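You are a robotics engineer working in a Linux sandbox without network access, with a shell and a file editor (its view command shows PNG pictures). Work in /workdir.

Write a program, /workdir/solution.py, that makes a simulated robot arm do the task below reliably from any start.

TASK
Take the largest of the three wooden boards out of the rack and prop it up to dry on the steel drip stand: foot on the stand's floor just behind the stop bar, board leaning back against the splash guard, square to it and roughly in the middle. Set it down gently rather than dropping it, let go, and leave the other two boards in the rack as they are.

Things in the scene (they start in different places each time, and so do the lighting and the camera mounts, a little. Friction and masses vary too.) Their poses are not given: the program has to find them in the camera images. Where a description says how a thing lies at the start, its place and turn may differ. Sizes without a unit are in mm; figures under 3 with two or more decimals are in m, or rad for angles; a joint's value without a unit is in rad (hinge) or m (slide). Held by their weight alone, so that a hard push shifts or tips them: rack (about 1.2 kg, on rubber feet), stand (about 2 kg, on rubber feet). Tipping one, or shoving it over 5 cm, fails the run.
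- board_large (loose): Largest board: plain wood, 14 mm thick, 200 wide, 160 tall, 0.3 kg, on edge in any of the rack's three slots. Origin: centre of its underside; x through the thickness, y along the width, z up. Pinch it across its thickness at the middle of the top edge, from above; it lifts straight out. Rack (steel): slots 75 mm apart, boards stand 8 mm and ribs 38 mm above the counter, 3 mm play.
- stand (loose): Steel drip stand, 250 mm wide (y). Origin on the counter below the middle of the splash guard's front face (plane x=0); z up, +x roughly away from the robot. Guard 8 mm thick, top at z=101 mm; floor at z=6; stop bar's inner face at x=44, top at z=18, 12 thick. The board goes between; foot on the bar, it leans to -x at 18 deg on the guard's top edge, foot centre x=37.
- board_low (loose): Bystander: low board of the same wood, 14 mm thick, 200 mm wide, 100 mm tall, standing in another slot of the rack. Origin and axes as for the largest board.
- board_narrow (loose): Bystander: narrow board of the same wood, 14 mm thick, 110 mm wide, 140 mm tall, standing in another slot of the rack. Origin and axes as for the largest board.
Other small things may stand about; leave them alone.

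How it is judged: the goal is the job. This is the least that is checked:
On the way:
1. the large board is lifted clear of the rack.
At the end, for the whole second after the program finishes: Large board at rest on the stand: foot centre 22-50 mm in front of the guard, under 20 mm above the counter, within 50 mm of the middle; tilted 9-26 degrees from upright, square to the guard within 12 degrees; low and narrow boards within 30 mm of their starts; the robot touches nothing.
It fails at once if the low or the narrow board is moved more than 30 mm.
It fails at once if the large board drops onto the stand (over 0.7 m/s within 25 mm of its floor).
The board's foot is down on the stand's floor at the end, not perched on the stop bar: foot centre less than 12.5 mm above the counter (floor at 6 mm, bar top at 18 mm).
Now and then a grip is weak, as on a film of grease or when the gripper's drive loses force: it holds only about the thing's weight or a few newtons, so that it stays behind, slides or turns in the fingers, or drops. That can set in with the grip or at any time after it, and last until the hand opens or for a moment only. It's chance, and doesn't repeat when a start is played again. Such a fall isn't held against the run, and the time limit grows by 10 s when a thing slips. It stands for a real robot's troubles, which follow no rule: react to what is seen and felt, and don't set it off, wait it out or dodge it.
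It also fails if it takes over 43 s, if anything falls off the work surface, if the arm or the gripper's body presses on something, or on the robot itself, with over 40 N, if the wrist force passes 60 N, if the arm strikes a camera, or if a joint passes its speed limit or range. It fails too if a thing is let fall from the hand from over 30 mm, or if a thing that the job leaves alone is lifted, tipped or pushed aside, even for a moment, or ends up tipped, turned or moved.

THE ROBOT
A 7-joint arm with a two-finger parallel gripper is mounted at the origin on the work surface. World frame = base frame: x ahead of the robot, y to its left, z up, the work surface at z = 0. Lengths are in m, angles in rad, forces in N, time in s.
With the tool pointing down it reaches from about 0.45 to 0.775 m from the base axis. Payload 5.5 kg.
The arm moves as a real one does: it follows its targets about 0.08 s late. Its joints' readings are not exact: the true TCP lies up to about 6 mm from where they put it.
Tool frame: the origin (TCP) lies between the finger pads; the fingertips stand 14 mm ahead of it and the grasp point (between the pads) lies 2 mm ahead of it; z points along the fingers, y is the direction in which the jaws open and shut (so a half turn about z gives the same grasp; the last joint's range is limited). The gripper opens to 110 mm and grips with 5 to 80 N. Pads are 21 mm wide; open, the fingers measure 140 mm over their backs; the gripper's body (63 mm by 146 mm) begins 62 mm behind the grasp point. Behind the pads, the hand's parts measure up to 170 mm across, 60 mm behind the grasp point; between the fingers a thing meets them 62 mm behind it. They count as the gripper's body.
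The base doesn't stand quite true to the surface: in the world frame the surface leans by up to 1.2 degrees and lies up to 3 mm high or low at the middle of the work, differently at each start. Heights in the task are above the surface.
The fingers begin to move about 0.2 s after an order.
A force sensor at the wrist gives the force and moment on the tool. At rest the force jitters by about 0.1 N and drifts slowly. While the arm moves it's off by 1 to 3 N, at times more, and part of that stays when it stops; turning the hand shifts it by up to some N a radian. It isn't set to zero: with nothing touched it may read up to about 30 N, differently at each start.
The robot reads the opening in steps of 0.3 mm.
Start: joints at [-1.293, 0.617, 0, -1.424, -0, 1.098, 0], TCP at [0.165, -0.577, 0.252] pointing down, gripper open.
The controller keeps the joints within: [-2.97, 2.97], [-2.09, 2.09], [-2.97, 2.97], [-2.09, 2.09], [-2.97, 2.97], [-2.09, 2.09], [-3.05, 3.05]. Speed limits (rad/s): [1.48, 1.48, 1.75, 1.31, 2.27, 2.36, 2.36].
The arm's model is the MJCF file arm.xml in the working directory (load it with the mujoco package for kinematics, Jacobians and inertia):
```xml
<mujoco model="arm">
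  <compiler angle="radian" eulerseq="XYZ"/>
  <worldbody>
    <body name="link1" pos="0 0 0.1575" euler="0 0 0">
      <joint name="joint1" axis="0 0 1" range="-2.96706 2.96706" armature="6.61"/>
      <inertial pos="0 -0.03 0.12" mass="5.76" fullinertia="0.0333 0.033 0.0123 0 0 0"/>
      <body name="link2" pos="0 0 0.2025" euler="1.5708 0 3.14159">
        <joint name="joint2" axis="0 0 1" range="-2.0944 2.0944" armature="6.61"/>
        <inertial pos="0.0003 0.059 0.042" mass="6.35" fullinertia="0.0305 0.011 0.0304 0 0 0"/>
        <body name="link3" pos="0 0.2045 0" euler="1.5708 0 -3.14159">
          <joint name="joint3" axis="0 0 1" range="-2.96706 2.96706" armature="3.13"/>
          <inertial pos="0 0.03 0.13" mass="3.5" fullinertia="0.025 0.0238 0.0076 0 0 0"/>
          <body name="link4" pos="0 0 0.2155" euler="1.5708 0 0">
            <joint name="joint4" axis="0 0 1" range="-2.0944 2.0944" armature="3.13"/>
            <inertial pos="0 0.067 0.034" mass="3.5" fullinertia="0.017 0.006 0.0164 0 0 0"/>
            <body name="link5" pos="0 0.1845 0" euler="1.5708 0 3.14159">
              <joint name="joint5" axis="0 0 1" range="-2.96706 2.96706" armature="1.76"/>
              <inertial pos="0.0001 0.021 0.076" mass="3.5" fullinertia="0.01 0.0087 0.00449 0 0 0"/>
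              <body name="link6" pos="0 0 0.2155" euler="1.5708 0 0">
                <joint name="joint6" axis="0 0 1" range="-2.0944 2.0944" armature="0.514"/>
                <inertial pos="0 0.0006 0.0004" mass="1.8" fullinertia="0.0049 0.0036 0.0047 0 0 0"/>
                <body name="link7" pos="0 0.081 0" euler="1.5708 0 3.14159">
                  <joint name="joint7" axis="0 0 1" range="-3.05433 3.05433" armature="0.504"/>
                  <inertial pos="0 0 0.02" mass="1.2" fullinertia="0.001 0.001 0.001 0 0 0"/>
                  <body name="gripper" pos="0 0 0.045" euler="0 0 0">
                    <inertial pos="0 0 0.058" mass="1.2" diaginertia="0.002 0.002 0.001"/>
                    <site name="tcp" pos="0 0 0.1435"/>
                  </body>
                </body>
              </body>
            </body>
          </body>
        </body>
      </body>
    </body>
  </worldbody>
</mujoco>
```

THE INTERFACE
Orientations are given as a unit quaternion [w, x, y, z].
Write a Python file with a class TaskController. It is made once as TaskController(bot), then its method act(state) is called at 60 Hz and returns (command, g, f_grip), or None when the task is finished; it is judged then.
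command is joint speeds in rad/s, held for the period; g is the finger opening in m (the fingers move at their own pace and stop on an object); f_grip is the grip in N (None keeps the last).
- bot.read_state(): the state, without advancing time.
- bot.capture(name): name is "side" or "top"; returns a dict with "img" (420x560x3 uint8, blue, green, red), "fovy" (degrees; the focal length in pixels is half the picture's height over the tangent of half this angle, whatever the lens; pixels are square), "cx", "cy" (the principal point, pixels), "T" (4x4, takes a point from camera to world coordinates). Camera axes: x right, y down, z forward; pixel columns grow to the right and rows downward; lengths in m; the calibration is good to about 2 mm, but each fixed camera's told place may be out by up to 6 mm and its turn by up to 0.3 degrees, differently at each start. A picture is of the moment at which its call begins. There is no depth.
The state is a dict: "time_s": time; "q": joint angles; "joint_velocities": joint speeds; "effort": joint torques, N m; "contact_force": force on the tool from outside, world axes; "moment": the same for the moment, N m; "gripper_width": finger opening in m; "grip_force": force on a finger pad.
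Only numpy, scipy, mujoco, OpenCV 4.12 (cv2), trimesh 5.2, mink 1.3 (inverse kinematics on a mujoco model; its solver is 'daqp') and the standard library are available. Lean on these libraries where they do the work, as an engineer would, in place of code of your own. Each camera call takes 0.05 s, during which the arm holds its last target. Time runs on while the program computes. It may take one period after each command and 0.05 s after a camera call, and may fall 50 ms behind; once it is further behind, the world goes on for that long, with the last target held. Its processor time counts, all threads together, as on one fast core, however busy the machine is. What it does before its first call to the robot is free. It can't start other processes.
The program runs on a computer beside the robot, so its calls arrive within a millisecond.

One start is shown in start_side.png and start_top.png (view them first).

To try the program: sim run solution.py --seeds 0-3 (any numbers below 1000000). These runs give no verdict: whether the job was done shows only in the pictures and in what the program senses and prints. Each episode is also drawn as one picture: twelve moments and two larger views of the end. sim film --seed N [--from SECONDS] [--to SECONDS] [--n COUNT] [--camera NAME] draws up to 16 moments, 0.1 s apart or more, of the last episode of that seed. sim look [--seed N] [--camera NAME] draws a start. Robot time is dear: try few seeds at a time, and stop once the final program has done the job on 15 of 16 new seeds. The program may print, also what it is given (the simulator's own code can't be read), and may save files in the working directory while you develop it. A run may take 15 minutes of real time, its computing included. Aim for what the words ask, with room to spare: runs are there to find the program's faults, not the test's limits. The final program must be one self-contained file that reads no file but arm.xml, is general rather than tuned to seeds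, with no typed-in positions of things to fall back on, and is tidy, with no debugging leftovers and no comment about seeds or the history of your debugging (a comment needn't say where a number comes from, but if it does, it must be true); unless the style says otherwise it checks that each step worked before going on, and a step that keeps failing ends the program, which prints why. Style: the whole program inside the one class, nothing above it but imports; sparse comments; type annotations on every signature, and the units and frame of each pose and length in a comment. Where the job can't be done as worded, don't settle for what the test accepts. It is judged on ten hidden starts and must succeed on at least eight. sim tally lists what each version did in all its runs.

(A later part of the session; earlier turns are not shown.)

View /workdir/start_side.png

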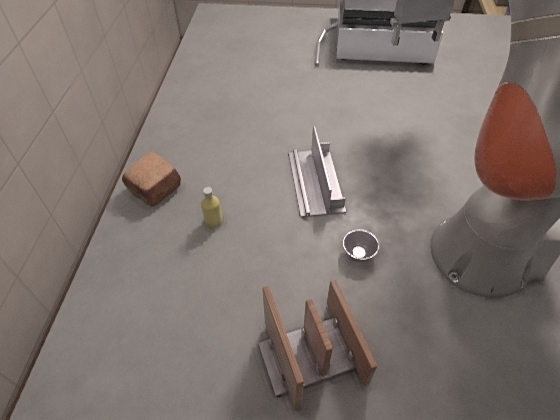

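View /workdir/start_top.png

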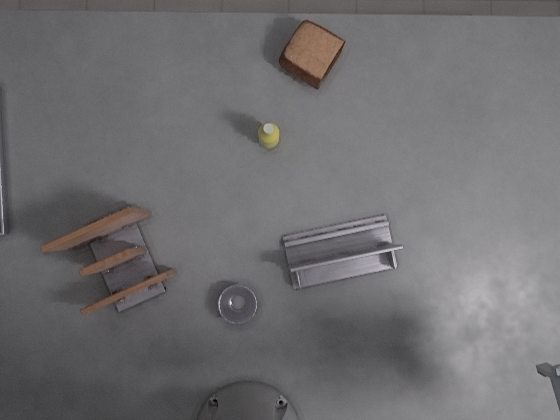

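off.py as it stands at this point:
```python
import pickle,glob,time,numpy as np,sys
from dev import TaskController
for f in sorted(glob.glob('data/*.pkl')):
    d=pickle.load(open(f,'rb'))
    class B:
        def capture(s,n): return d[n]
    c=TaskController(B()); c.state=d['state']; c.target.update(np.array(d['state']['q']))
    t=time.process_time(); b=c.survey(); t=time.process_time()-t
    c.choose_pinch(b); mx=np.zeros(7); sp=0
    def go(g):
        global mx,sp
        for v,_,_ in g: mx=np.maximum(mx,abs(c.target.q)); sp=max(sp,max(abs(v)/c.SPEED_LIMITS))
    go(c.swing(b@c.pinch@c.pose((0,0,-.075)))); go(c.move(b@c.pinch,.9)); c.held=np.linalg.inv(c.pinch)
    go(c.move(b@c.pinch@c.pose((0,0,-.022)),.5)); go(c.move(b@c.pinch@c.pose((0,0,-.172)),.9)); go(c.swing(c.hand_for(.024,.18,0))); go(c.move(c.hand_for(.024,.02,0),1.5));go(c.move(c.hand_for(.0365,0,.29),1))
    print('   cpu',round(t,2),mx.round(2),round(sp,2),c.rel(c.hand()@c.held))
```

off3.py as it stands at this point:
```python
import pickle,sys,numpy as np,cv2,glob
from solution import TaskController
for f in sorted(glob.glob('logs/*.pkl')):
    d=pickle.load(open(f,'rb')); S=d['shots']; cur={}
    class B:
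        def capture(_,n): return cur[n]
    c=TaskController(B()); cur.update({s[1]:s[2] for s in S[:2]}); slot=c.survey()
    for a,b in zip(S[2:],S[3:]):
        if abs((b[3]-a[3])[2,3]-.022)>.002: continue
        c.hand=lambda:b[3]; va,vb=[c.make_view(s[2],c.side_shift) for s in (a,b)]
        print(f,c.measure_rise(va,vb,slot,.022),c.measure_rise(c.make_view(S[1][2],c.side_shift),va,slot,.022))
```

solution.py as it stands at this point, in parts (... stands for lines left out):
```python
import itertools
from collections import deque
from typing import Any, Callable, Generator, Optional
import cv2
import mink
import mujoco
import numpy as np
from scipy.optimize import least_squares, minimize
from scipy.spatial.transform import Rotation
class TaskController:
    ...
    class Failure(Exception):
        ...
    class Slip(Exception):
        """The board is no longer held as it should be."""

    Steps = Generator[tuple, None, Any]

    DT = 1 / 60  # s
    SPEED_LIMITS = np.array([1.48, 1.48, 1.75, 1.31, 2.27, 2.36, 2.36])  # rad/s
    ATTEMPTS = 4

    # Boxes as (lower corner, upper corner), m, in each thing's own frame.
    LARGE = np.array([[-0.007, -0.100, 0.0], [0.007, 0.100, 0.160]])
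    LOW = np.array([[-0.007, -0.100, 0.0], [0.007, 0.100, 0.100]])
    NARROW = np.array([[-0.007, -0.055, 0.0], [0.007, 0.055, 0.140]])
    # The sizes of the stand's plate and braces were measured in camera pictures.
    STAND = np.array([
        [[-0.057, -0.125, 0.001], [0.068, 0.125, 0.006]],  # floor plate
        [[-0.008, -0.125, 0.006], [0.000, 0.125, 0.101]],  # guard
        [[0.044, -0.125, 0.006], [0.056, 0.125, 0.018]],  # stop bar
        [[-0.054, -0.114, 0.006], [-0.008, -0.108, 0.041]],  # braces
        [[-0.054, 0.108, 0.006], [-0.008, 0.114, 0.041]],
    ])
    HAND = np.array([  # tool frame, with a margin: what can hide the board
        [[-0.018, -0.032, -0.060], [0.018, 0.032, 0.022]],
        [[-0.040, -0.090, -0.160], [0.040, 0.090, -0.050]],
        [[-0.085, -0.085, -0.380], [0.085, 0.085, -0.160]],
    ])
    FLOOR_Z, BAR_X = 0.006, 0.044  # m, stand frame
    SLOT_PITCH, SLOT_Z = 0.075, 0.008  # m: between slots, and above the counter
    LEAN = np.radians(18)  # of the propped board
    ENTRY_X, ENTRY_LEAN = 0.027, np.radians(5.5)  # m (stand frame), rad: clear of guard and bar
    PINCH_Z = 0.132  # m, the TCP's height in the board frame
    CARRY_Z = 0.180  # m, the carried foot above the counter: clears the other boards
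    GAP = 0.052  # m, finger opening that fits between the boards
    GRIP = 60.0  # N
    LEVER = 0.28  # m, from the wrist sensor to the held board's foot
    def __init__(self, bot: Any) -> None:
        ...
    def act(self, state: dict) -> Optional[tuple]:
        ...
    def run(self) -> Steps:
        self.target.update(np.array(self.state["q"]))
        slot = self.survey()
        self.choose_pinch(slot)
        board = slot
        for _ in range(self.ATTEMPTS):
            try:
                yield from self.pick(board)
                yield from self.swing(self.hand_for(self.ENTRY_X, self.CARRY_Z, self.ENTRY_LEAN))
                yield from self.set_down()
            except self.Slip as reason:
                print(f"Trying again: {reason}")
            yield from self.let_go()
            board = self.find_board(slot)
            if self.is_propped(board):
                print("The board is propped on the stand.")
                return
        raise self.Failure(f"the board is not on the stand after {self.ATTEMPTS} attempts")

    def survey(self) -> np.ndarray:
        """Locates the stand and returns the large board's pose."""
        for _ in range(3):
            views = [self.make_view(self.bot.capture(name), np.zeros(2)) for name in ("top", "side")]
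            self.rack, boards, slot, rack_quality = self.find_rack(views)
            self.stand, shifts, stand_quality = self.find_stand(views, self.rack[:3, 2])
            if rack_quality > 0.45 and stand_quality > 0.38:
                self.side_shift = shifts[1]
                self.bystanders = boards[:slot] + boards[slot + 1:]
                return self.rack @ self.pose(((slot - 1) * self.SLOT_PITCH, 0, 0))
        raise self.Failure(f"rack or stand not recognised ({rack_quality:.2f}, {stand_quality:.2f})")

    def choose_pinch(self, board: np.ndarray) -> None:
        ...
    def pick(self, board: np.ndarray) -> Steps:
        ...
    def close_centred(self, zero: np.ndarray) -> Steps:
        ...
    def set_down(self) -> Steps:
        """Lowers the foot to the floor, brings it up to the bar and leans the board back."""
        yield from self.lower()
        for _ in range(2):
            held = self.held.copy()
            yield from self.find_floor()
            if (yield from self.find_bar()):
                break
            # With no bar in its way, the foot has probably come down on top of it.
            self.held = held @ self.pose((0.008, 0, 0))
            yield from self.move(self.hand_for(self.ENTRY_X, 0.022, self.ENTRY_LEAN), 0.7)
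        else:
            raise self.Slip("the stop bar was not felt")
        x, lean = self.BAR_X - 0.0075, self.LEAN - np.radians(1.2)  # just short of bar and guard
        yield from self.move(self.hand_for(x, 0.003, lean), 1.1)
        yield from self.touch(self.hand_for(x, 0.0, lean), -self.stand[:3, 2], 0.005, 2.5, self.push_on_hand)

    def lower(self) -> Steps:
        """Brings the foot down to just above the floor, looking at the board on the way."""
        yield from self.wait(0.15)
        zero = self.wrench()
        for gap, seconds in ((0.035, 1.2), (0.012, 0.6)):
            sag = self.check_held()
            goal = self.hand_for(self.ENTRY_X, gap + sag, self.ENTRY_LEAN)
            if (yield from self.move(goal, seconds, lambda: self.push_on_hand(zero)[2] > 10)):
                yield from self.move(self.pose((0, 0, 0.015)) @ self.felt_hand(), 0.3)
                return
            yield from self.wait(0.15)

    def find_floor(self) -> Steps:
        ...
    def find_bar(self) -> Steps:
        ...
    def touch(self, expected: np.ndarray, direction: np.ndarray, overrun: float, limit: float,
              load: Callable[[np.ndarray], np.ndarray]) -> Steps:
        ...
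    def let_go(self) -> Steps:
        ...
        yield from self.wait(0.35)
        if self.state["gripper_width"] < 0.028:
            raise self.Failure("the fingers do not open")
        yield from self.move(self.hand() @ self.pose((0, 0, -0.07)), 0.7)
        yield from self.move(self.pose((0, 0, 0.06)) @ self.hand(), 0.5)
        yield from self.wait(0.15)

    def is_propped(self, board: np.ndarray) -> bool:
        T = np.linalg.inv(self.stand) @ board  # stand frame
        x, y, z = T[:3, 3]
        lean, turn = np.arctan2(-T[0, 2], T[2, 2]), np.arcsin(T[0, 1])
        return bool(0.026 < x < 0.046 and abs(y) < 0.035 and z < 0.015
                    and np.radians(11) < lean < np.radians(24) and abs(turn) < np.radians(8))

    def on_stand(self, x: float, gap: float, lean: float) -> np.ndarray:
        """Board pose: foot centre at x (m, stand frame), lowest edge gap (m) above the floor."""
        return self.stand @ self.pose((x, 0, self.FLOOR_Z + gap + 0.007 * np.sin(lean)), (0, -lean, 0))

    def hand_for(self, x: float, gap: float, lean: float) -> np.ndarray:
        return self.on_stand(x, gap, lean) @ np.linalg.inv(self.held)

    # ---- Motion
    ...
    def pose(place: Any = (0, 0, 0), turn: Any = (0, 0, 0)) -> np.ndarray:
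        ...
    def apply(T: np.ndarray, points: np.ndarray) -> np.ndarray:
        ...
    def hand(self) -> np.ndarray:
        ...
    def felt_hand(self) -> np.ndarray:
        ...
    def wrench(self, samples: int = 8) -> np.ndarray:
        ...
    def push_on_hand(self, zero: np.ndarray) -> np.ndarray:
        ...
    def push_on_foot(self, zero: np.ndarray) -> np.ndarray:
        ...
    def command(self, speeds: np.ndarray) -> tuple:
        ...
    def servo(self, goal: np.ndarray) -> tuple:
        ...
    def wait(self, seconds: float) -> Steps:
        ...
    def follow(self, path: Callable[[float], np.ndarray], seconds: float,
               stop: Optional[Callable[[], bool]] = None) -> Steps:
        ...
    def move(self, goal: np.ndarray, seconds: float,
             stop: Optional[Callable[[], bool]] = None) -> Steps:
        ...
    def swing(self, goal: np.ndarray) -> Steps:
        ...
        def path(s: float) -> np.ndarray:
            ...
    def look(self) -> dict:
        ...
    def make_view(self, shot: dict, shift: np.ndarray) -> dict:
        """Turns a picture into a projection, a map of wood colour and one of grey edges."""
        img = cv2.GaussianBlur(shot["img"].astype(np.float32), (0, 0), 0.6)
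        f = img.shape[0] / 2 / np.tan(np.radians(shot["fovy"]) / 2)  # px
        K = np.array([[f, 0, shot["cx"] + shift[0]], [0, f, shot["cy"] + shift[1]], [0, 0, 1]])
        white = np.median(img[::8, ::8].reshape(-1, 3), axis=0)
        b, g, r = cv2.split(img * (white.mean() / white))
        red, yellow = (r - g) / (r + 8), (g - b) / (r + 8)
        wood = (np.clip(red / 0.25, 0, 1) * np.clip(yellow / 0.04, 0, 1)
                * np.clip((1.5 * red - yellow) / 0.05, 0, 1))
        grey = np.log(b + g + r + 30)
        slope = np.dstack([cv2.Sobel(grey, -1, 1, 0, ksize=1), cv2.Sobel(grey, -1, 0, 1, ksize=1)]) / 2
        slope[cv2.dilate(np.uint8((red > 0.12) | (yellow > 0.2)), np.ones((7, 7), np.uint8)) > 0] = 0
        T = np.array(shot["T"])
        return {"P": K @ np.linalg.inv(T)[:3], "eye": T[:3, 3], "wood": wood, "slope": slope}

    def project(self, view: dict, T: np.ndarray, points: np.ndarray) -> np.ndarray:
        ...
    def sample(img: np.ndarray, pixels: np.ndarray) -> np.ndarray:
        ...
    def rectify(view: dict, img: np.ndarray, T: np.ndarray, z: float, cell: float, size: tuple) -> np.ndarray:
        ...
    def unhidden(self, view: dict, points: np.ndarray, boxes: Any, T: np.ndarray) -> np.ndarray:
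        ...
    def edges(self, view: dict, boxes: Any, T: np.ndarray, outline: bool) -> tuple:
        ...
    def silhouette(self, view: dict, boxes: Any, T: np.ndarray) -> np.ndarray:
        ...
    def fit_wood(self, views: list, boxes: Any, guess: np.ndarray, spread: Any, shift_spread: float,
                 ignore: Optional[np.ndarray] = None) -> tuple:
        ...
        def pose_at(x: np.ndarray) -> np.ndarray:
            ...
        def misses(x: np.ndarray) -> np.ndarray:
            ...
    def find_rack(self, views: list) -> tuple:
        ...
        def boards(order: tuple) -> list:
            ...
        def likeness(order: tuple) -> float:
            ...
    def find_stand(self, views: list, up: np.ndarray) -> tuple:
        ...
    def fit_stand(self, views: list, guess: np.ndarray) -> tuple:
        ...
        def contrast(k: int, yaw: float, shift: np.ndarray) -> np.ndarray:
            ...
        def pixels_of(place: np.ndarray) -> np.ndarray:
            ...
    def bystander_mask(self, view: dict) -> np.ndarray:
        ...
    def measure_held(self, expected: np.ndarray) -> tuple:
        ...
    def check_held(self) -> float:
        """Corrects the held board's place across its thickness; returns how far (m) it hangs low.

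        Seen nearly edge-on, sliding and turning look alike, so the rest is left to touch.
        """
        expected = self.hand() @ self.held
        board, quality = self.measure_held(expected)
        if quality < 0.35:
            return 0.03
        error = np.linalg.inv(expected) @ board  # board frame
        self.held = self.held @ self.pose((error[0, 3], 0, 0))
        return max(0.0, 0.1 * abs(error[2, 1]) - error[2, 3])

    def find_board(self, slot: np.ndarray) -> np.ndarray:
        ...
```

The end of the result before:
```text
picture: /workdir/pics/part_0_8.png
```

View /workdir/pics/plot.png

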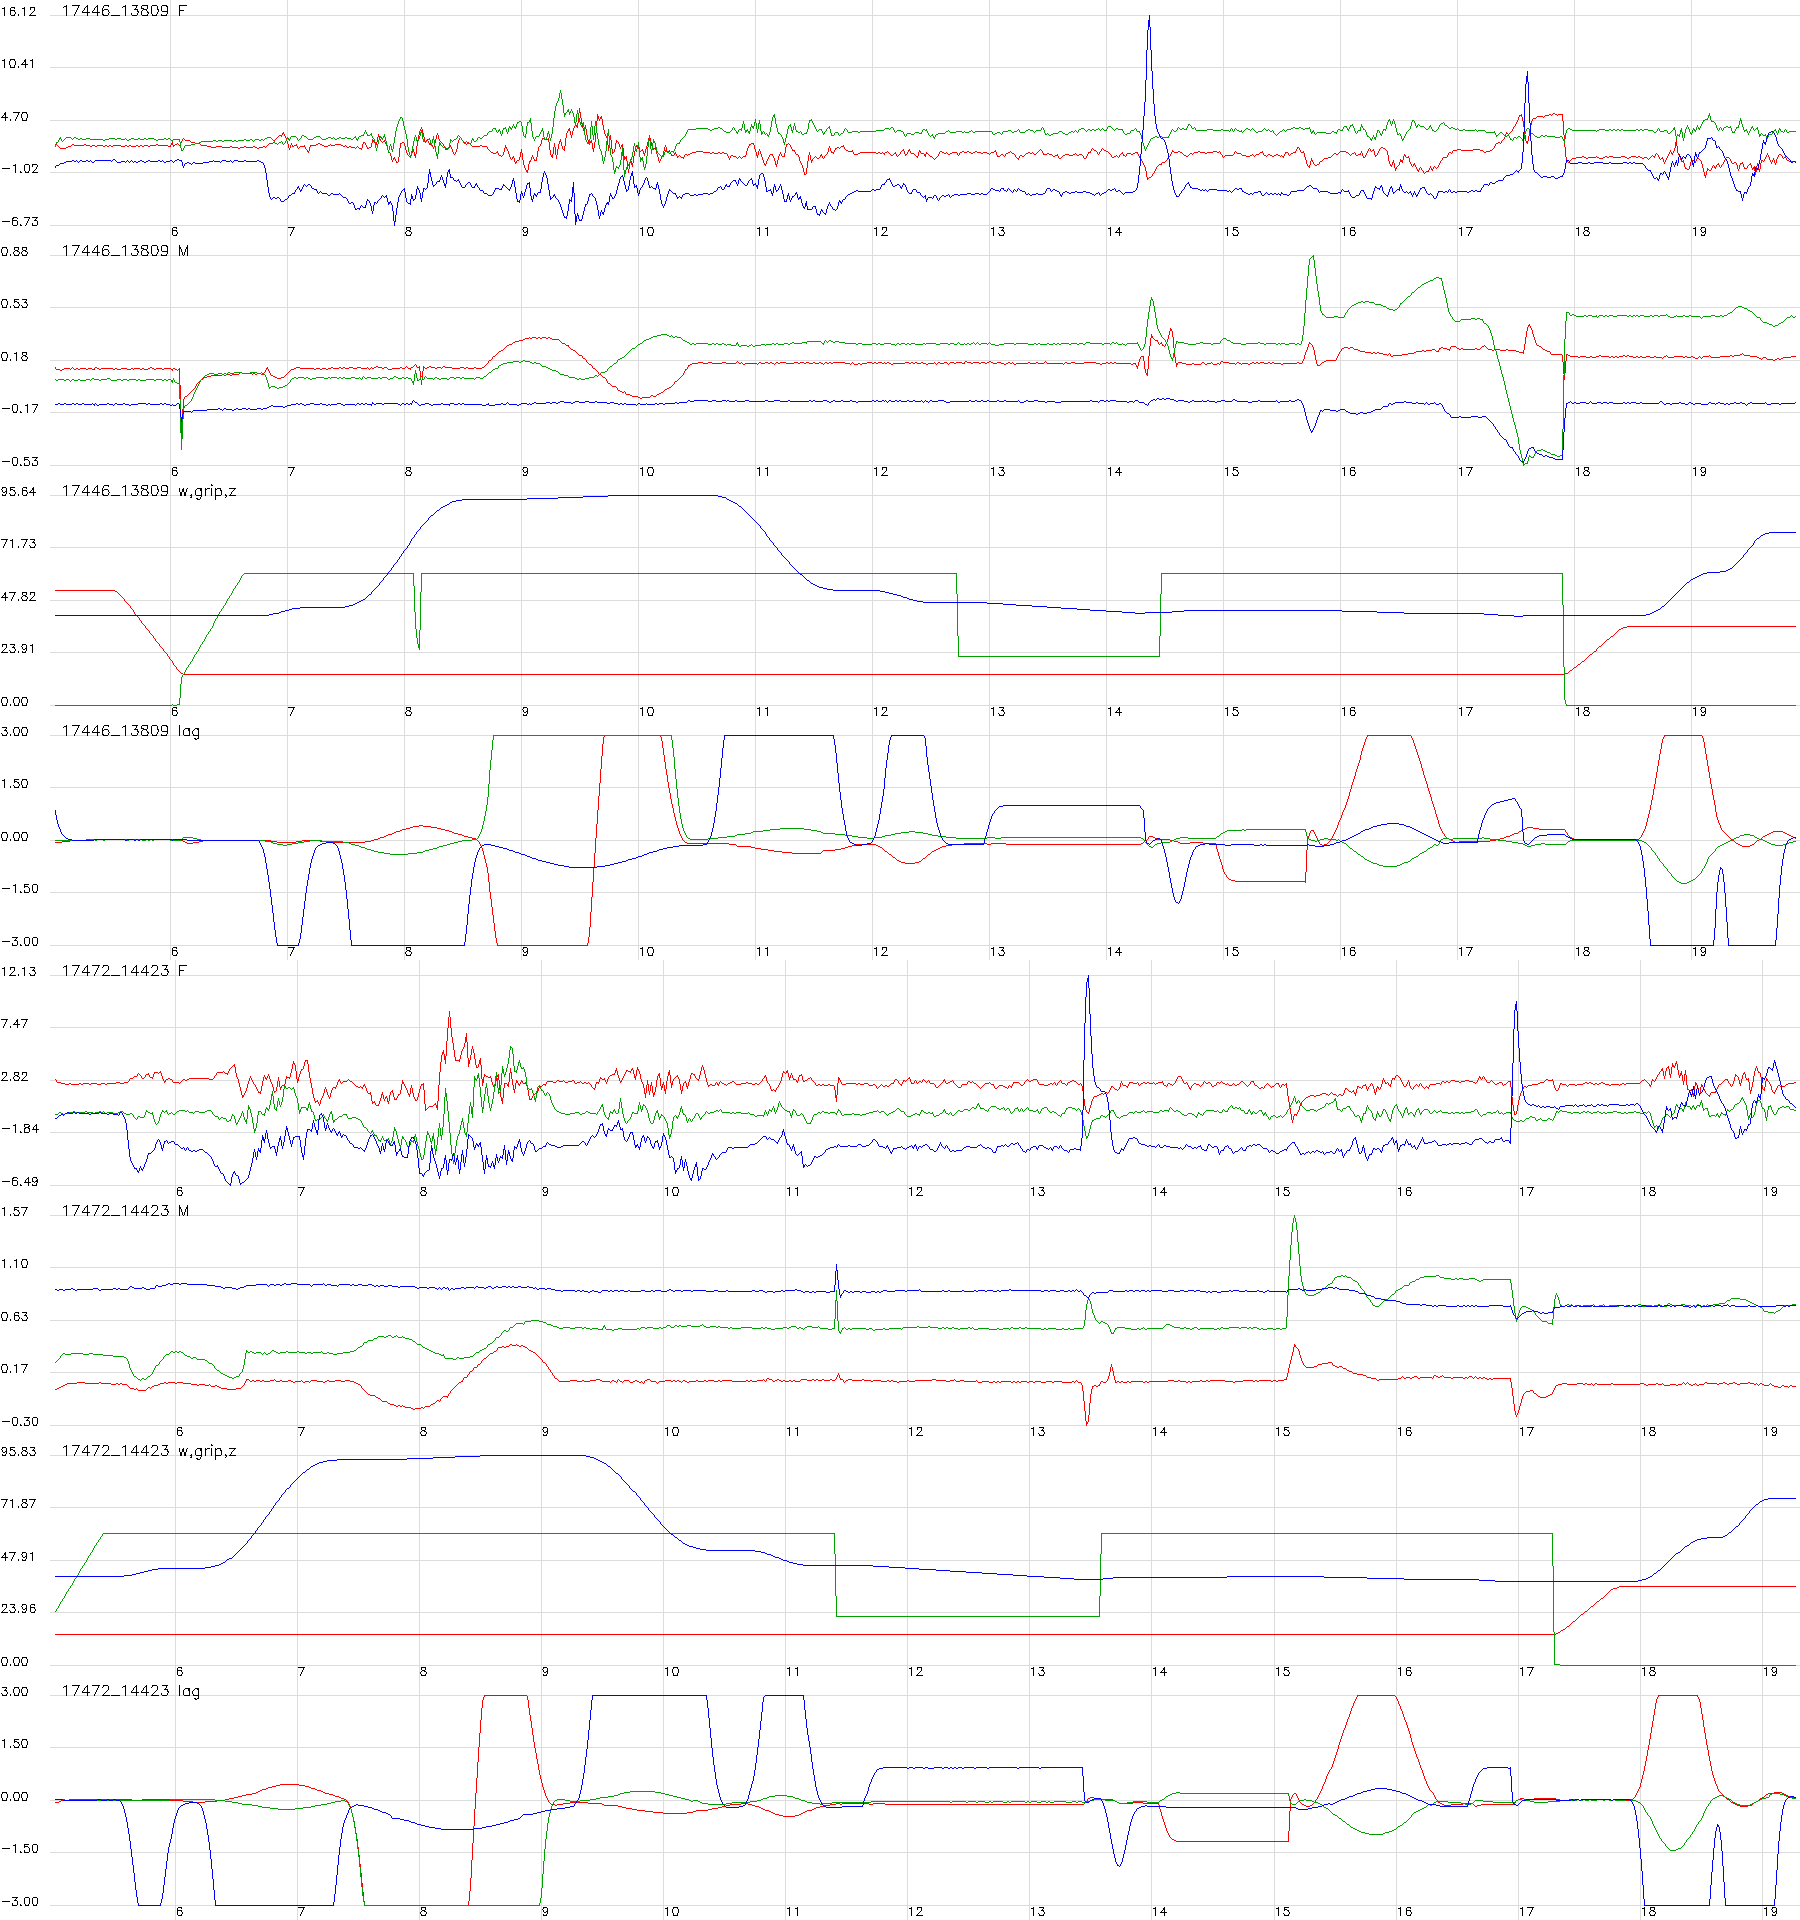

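```bash
cd /workdir; cat > off4.py <<'E'
import pickle,sys,numpy as np,cv2,glob
from solution import TaskController
np.set_printoptions(precision=1,suppress=True)
ims=[]
for f in sys.argv[1:]:
    d=pickle.load(open(f'logs/{f}.pkl','rb')); S=d['shots']
    c=TaskController(None); c.stand=d['stand']
    for s in (S[-2],S[-1]):
        v=c.make_view(s[2],d['shifts']['side']); u,w=c.project(v,c.stand,np.array([0.02,0,.08])).astype(int)
        cr=lambda im:cv2.resize(im[w-60:w+55,u-37:u+38],None,fx=4,fy=4,interpolation=cv2.INTER_CUBIC)
        img=cv2.GaussianBlur(s[2]['img'].astype(np.float32),(0,0),.6); wh=np.median(img[::8,::8].reshape(-1,3),axis=0); b,g,r=cv2.split(img*(wh.mean()/wh))
        g3=lambda a:np.dstack([np.clip(a,0,255)]*3).astype(np.uint8)
        ims.append(np.hstack([cr(s[2]['img']),cr(g3(v['wood']*255)),cr(g3((r-b)/(r+8)*600+50))]))
cv2.imwrite('pics/z.png',np.vstack([np.hstack(ims[i:i+2]) for i in range(0,len(ims),2)]))
E
python off4.py 17446_13807 17041_4787 17041_4784 17339_9536
```

View /workdir/pics/z.png

View /workdir/pics/part_0_8.png

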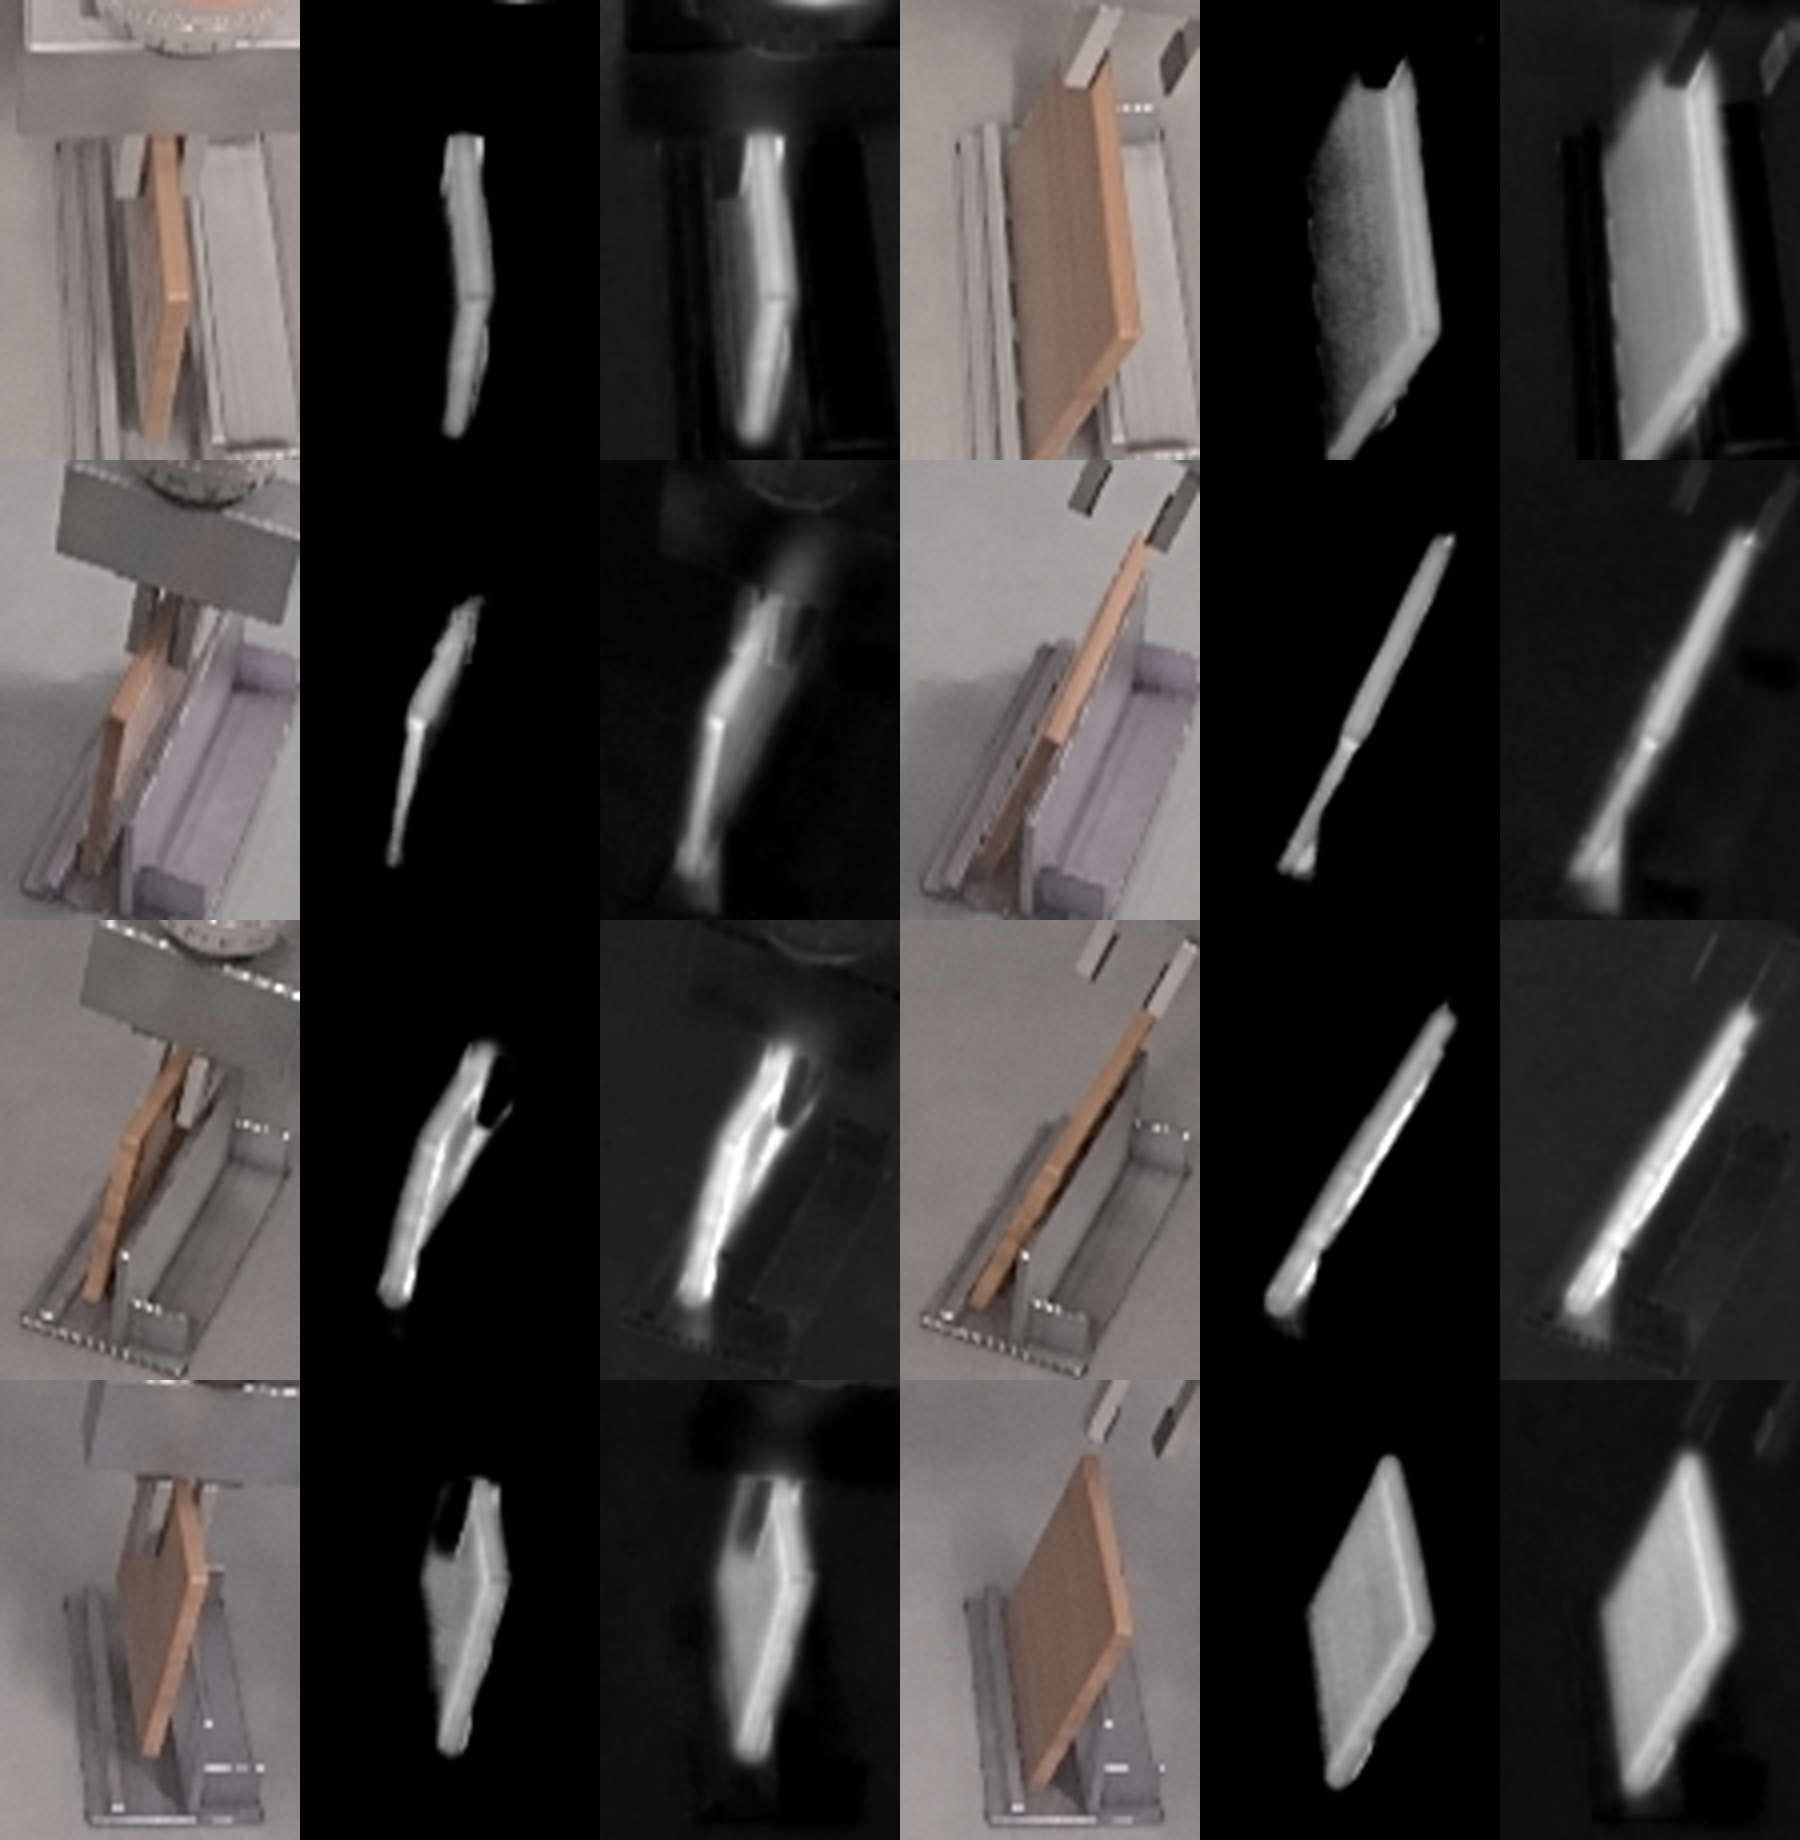

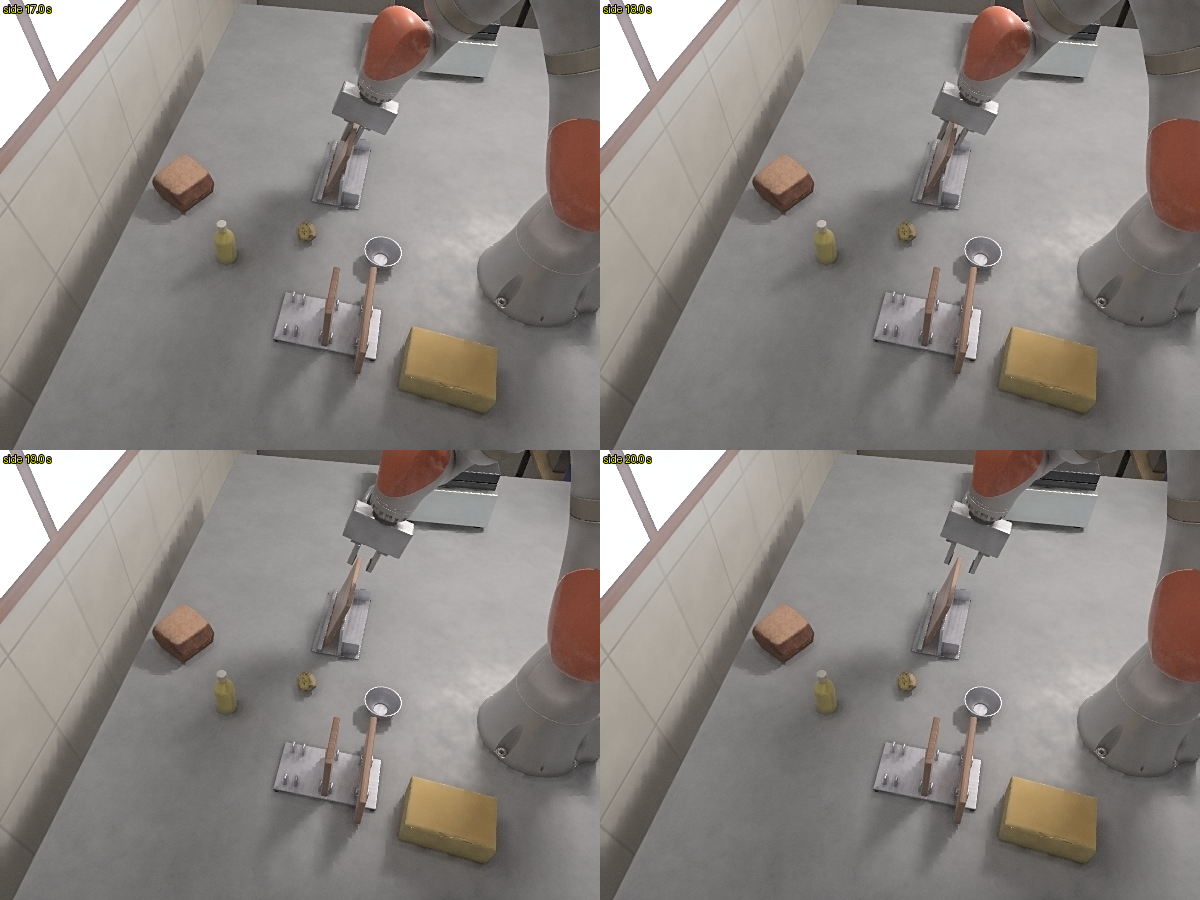

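```bash
cd /workdir; cp solution.py old.py; cat > e7.py <<'E'
exec(open('ed2.py').read())
between("        wood = (np.clip","        grey = ",'''        wood = np.clip((red + yellow) / 0.28, 0, 1)
        wood[cv2.dilate(np.uint8(yellow > 1.5 * red + 0.15), np.ones((3, 3), np.uint8)) > 0] = 0
''')
open('solution.py','w').write(s)
E
python e7.py; cat > off5.py <<'E'
import pickle,sys,numpy as np,cv2,glob,importlib
np.set_printoptions(precision=1,suppress=True,linewidth=200)
for mod in sys.argv[1:]:
  TC=importlib.import_module(mod).TaskController; R=[]
  for f in sorted(glob.glob('logs/*.pkl'))[2:]:
    d=pickle.load(open(f,'rb')); S=d['shots']; cur={}
    class B:
        def capture(_,n): return cur[n]
    c=TC(B()); cur.update({s[1]:s[2] for s in S[:2]}); slot=c.survey(); 
    if np.linalg.norm((S[-1][3]-c.stand)[:2,3])>.15: continue
    truth=S[-1][4]; out=[]; c.choose_pinch(slot); nominal=np.linalg.inv(c.pinch)
    if np.sign(truth[0,1])!=np.sign(nominal[0,1]): continue
    out.append((np.linalg.inv(truth)@nominal)[0,3]*1000)
    for s in [s for s in S[2:-1] if np.linalg.norm((s[3]-c.stand)[:2,3])<.1][:2]:
        cur['side']=s[2]; c.hand=lambda:s[3]
        b,q=c.measure_held(s[3]@nominal); e=np.linalg.inv(s[3]@truth)@b; out+=[e[0,3]*1000,e[2,3]*1000,q*10]
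    cur['side']=S[-1][2]; c.hand=lambda:S[-1][3]; T=np.linalg.inv(c.stand)@c.find_board(slot)
    out+=[T[0,3]*1000-37,np.degrees(np.arctan2(-T[0,2],T[2,2]))-18,c.apply(T,np.array([0,0,.16]))[0]*1000+12.3]
    R.append(out); print(f[5:-4],np.array(out))
  print(mod,'rms',np.sqrt(np.mean(np.square(R),0)))
E
OMP_NUM_THREADS=1 python off5.py old solution
```

```text
17041_4784 [-1.8  1.7  4.  10.   1.4  1.  10.   5.1  3.6 -4.5]
17041_4787 [ 3.9  0.9  4.   5.7 -1.1  6.8  5.4 -4.9 -2.2  0.8]
17041_4788 [ 3.   2.2 10.3 10.   3.2 15.8 10.  -0.9 -2.6  6. ]
17311_8304 [ 0.9 -0.7  8.4  9.9 -0.9  7.9 10.  -2.2  0.1 -2.6]
17311_8305 [ 4.2  6.4 -0.6 10.   5.9  3.9 10.   0.9 -0.8  2.9]
17311_8307 [ 2.   2.7  6.6  5.7  1.9  8.2  6.2  2.   1.6 -2.2]
17339_9536 [-0.2 -0.1  4.2 10.  -1.9  1.9  9.2 -4.8 -1.9  0. ]
17446_13803 [ 1.1 -1.2  3.   7.1  2.8  1.   9.2  1.2  1.1 -2. ]
17446_13807 [-2.5 -1.   3.4  5.9 -3.   0.4  5.5 -0.4 -0.3  0.3]
17446_13809 [ 0.3  0.1  1.9  9.7 -1.9 -3.4  8.9 -3.4 -1.4  0.2]
17472_14423 [ 1.6  1.9 -8.9 10.   0.7 -7.   9.8 -0.2  0.4 -1.4]
17472_14426 [ 0.7 -1.1  7.8  8.3 -3.8  7.4 10.  -2.4 -0.8 -0.5]
old rms [2.3 2.3 6.  8.7 2.8 6.8 8.9 2.9 1.7 2.6]
17041_4784 [-1.8  1.2  4.2 10.   0.9  0.9 10.   4.5  3.7 -5.3]
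17041_4787 [ 3.9  1.7  4.2  7.9  0.9  6.1  5.8 -3.9 -1.2 -1. ]
17041_4788 [ 3.   0.4  9.  10.  -0.1 10.5  9.7 -1.4 -2.   3.7]
17311_8304 [ 0.9 -0.6  9.2 10.  -0.6  8.6  8.6 -2.2 -0.1 -2.1]
17311_8305 [ 4.2  6.4  0.6  9.4  5.1  0.7  9.7  2.2 -0.2  2.5]
17311_8307 [ 2.   2.3  9.3  5.8  1.6  9.   6.2  1.9  1.4 -1.9]
17339_9536 [-0.2  0.2  4.3 10.  -1.3 -0.5  7.8 -1.1 -0.6  0.2]
17446_13803 [  1.1  -1.7   3.2   6.4   3.  -14.8   8.7   1.4   1.1  -1.6]
17446_13807 [-2.5 -2.7 -0.4  6.3 -4.3  0.4  6.2 -2.2 -1.2  1. ]
17446_13809 [ 0.3  0.   1.3  9.6 -2.2 -4.3  9.3 -2.8 -1.1 -0.1]
17472_14423 [ 1.6  1.6 -9.6  9.8  0.4 -7.9 10.   0.3  1.  -2.6]
17472_14426 [ 0.7 -2.1  9.5  9.6 -3.7  7.5  8.  -1.3 -0.3 -0.7]
solution rms [2.3 2.4 6.5 8.9 2.5 7.4 8.5 2.4 1.5 2.4]
```

```bash
cd /workdir; cat > e8.py <<'E'
exec(open('ed2.py').read())
between("        board = slot\n","    def survey(",'''        board, time_limit = slot, self.TIME_LIMIT
        while self.state["time_s"] + self.ATTEMPT_TIME < time_limit:
            placed = False
            try:
                yield from self.pick(board)
                yield from self.swing(self.hand_for(self.ENTRY_X, self.CARRY_Z, self.ENTRY_LEAN))
                yield from self.set_down()
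                placed = True
            except self.Slip as reason:
                print(f"Attempt failed: {reason}")
                time_limit = self.TIME_LIMIT + self.SLIP_TIME
            yield from self.let_go()
            board = self.find_board(slot)
            if placed and self.is_propped(board):
                print("The board is propped on the stand.")
                return
        raise self.Failure("the board is not seen to be propped, and there is no time for another attempt")

''')
rep("    ATTEMPTS = 4\n","    TIME_LIMIT, SLIP_TIME, ATTEMPT_TIME = 43.0, 10.0, 20.0  # s\n")
between("    def is_propped(","    def on_stand(",'''    def is_propped(self, board: np.ndarray) -> bool:
        """Judges mainly by the top edge: the foot was placed by touch, and glare can hide it."""
        T = np.linalg.inv(self.stand) @ board  # stand frame
        top = np.array([0, 0, self.LARGE[1, 2]])  # m, board frame
        wanted = np.linalg.inv(self.stand) @ self.on_stand(self.BAR_X - 0.007, 0.0, self.LEAN)
        miss = np.abs(self.apply(T, top) - self.apply(wanted, top))
        lean, turn = np.degrees([np.arctan2(-T[0, 2], T[2, 2]), np.arcsin(T[0, 1])])
        return bool(np.all(miss < [0.012, 0.035, 0.012]) and 9 < lean < 26 and abs(turn) < 8)

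''')
rep("self.LEAN - np.radians(1.2)","self.LEAN - np.radians(1.7)")
rep("((0.035, 1.2), (0.012, 0.6))","((0.040, 1.2), (0.016, 0.6))")
rep("gap + sag, self.ENTRY_LEAN","gap + 1.5 * sag, self.ENTRY_LEAN")
rep("            return 0.03\n","            return 0.02\n")
rep("self.pose((error[0, 3], 0, 0))","self.pose((0.4 * error[0, 3], 0, 0))  # the camera is no surer than the arm")
open('solution.py','w').write(s)
E
python e8.py; cat solution.py wrap.txt > dev.py; OMP_NUM_THREADS=1 python off.py | grep -v -e ^log -e cpu
cat > inj.txt <<'E'

_Log=TaskController
class TaskController(_Log):
    n=0; fired=False
    def act(self,s):
        r=super().act(s)
        if r is None: return r
        if self.holding and not self.fired:
            foot=(self.hand()@self.held)[:3,3]; near=np.linalg.norm((foot-self.stand[:3,3])[:2])<.06
            when,ticks=MODE
            if when(foot[2],near): self.fired=True; self.n=ticks; self.P("INJECT")
        if self.n>0:
            self.n-=1; return r[0],0.02,r[2]
        return r
E
mk(){ (cat dev.py inj.txt; echo "MODE=$2") > $1; }
mk injA.py "(lambda z,n:z>.045 and not n,20)"; mk injB.py "(lambda z,n:n and z<.09,20)"; mk injC.py "(lambda z,n:z>.17 and not n,2)"
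sim run injA.py --seeds 14 & sim run injB.py --seeds 15 > b.txt & sim run injC.py --seeds 16 > c.txt & sim run dev.py --seeds 8 > d.txt; wait; cat b.txt c.txt d.txt
```

```text
0.20 board [ 517.1 -335.7   10.6] [-0.  -0.2 13.9] stand [557.5 220.2  -0.1] [-0.  -0.2 -3.2]
0.20 board [ 398.4 -215.4    4.9] [ 0.1 -1.  21.7] stand [435.5 257.5  -3.8] [  0.3  -0.9 -11.6]
0.20 board [445.6 159.   10.7] [  0.3   0.6 -13.9] stand [ 515.8 -242.2   -0.2] [0.4 0.5 7.8]
0.20 board [377.9 318.9  11. ] [ 0.2 -0.5  5.8] stand [ 446.  -336.    -1.7] [  0.3  -0.5 -15.4]
0.20 board [524.7 353.2   5.8] [ 0.1  0.8 -3.3] stand [ 481.5 -146.4    0.7] [  0.    0.8 -11.2]
0.20 board [ 551.8 -357.     2.7] [ -0.1  -0.4 -22.4] stand [633.7 221.   -0.7] [ -0.1  -0.3 -16. ]
0.20 board [424.7 199.7  10.4] [-0.   0.6 13.3] stand [ 559.  -228.7   -0.6] [-0.1  0.6 -5.7]
0.20 board [ 518.4 -286.2    0.5] [  1.    0.4 -36.4] stand [513.3 153.2   0.8] [ 1.1 -0.1 11.3]
0.20 board [529.5 180.3  11.9] [-0.1  0.3 -3.4] stand [ 460.9 -290.5    0.5] [-0.1  0.3 -4.3]
0.20 board [ 520.5 -185.3    6.7] [-0.1  0.9  9.6] stand [496.7 207.3  -1.5] [-0.   0.9 14.2]
0.20 board [559.9 171.2   7.5] [0.1 1.  1.9] stand [ 444.  -325.4    0.3] [ 0.2  1.  11.7]
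0.20 board [442.8 236.3   1.8] [ -0.6  -1.2 -39.6] stand [ 486.7 -255.2    0.5] [ -0.8  -1.  -12.8]
seed 14: ran (28.98 s, 0.98 s of it while the program computed)
  peaks (forces smoothed over 0.04 s; joint_speed as a share of its limit): {'wrist_N': 8.16, 'joint_speed': 0.72}
  printed:
    log 17700_18255
    0.00 board [ 602.9 -127.8    5.3] [-0.5 -0.1 36.5] stand [598.2 282.2   2.1] [-0.5 -0.2  7.6]
    6.10 closed [ 0.  -2.2 -0. ] [-0.  0. -0.] 0.0139 59.4
    6.75 weight [-0.06  0.25 -3.68]
    7.10 INJECT
    Attempt failed: the board has left the fingers
    14.35 closed [-0.  -0.7 -0. ] [ 0. -0.  0.] 0.0139 59.6
    15.00 weight [ 0.06 -0.23 -3.75]
    17.62 held [-0.8 -2.2 -6.5] [-0.6  0.2  0.1] 0.63
    19.02 held [-2.1 -0.5  0.5] [-0.1  0.   0.1] 0.65
    22.25 touch True [ 0.8 -0.   8. ] [0. 0. 0.] at [27.  -0.   6.7] [ 0.  -5.5  0. ]
    23.65 touch True [ 1.7  0.  -0.2] [0. 0. 0.] at [37.  -0.   9.7] [-0.  -5.5  0. ]
    25.43 touch True [ 0. -0.  0.] [0. 0. 0.] at [36.5  0.   8. ] [  0.  -16.3   0. ]
    27.63 final [36.3  4.7  7.9] [ -0.  -18.7   0.3] [0.78, 0.0, 0.89, 0.0, 0.0, 0.0, 0.9, 0.87, 0.76, 0.0, 0.77, 0.44, 0.75, 0.0, 0.0]
    The board is propped on the stand.
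    27.63 end; max|q| [1.29 0.89 0.02 1.57 0.19 1.51 2.07] [] grip dips []
seed 14 drawn, picture: /workdir/pics/film_33_14.png
1 run
seed 15: ran (40.84 s, 1.36 s of it while the program computed)
  peaks (forces smoothed over 0.04 s; joint_speed as a share of its limit): {'wrist_N': 25.29, 'joint_speed': 0.75}
  printed:
    log 17700_18250
    0.00 board [420.1 342.7   7.3] [  0.2  -0.1 -28.5] stand [ 477.3 -302.5   -1.3] [ 0.2 -0.1 -5.3]
    7.68 closed [-0.  -2.5  0. ] [-0. -0. -0.] 0.0139 10.3
    9.58 touch False [0. 0. 0.] [0. 0. 0.] at [-114.5  636.2    6.6] [ -0.    0.  -23.1]
    Attempt failed: the grip did not hold as the board was lifted
    15.57 closed [-0.  -1.7 -0. ] [-0.  0. -0.] 0.0139 59.6
    16.22 weight [ 0.07  0.07 -3.11]
    19.72 held [ 4.1 -0.4  7.1] [-0.1 -0.5  0.6] 0.59
    20.48 INJECT
    Attempt failed: the board has left the fingers
    27.07 closed [-0.  -4.2  0. ] [ 0. -0. -0.] 0.0139 59.1
    27.72 weight [-0.04  0.34 -3.07]
    29.67 held [ 4.9 -1.  -4. ] [-0.2 -0.7  0.8] 0.66
    31.07 held [ 1.5 -0.5  1.5] [-0.2 -0.7  0.8] 0.75
    33.85 touch True [0.2 0.  2.5] [0. 0. 0.] at [27.   0.   6.7] [-0.  -5.5 -0. ]
    35.45 touch True [-0.7 -0.   0.1] [0. 0. 0.] at [37.   0.   9.7] [ 0.  -5.5 -0. ]
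    37.22 touch True [-0.1 -0.  -0.2] [0. 0. 0.] at [36.5 -0.   8. ] [ -0.  -16.3  -0. ]
    39.42 final [22.4  0.5  4. ] [  0.4 -13.7  -2.2] [0.88, 0.0, 0.81, 0.0, 0.0, 0.0, 0.79, 0.82, 0.94, 0.0, 0.93, 0.95, 0.85, 0.0, 0.0, 0.62, 0.0, 0.66, 0.58, 0.54, 0.0, 0.0]
    The board is propped on the stand.
    39.42 end; max|q| [1.29 0.7  0.06 1.86 0.33 1.15 2.4 ] [] grip dips [(9.82, 0)]
seed 15 drawn, picture: /workdir/pics/film_31_15.png
1 run
seed 16: ran (20.75 s, 0.97 s of it while the program computed)
  peaks (forces smoothed over 0.04 s; joint_speed as a share of its limit): {'wrist_N': 15.2, 'joint_speed': 0.72}
  printed:
    log 17701_18260
    0.00 board [ 510.6 -224.    11.2] [-0.3 -0.1  2.8] stand [421.7 340.6  -0.4] [-0.3 -0.1 11.9]
    6.30 closed [ 0.  -0.3  0. ] [-0.  0.  0.] 0.0139 59.9
    6.95 weight [ 0.08  0.06 -2.95]
    7.90 INJECT
    10.22 held [-1.3 -1.  -6.2] [-0.4  0.6 -0.3] 1.0
    11.62 held [-0.4  1.6 -6.7] [ 0.5  0.2 -0.1] 0.76
    13.65 touch True [ -1.7   0.  -17.8] [0. 0. 0.] at [27.   0.   6.7] [ 0.  -5.5  0. ]
    15.27 touch True [-0.9  0.   0.1] [0. 0. 0.] at [37.  -0.   9.7] [-0.  -5.5  0. ]
    17.12 touch True [ 0.2 -0.   0.7] [0. 0. 0.] at [36.5  0.   8. ] [  0.  -16.3   0. ]
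    19.32 final [38.2 -0.8  8. ] [  0.3 -17.8  -1.6] [0.9, 0.85, 0.0, 0.86, 0.85, 0.8, 0.0, 0.0]
    The board is propped on the stand.
    19.32 end; max|q| [1.29 0.68 0.08 1.91 0.33 1.17 2.03] [] grip dips []
seed 16 drawn, picture: /workdir/pics/film_34_16.png
1 run
seed 8: ran (21.15 s, 0.58 s of it while the program computed)
  peaks (forces smoothed over 0.04 s; joint_speed as a share of its limit): {'wrist_N': 15.29, 'joint_speed': 0.75}
  printed:
    log 17700_18254
    0.00 board [529.4 180.3  12.5] [-0.1  0.3 -3.4] stand [ 460.6 -291.2    1.3] [-0.1  0.3 -4.5]
    6.35 closed [0. 1. 0.] [ 0.  0. -0.] 0.0139 59.6
    7.00 weight [ 0.21 -0.17 -3.21]
    9.97 held [ 2.  -0.2 -0.9] [-0.1 -0.6  0.9] 0.99
    11.37 held [-0.9  0.  -2.6] [-0.  -0.2  0.4] 0.95
    13.90 touch True [-0.4 -0.  -4.3] [0. 0. 0.] at [27.  -0.   6.7] [-0.  -5.5  0. ]
    15.62 touch True [-2.1  0.   0.2] [0. 0. 0.] at [37.   0.   9.7] [ 0.  -5.5 -0. ]
    17.45 touch True [0.2 0.  0.5] [0. 0. 0.] at [36.5 -0.   8. ] [ -0.  -16.3  -0. ]
    19.65 final [34.5 -1.4  7.5] [  0.2 -16.8  -0.7] [0.76, 0.51, 0.07, 0.46, 0.41, 0.37, 0.09, 0.0]
    The board is propped on the stand.
    19.65 end; max|q| [1.29 0.69 0.04 1.9  0.33 1.19 1.96] [] grip dips []
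seed 8 drawn, picture: /workdir/pics/film_32_8.png
1 run
```

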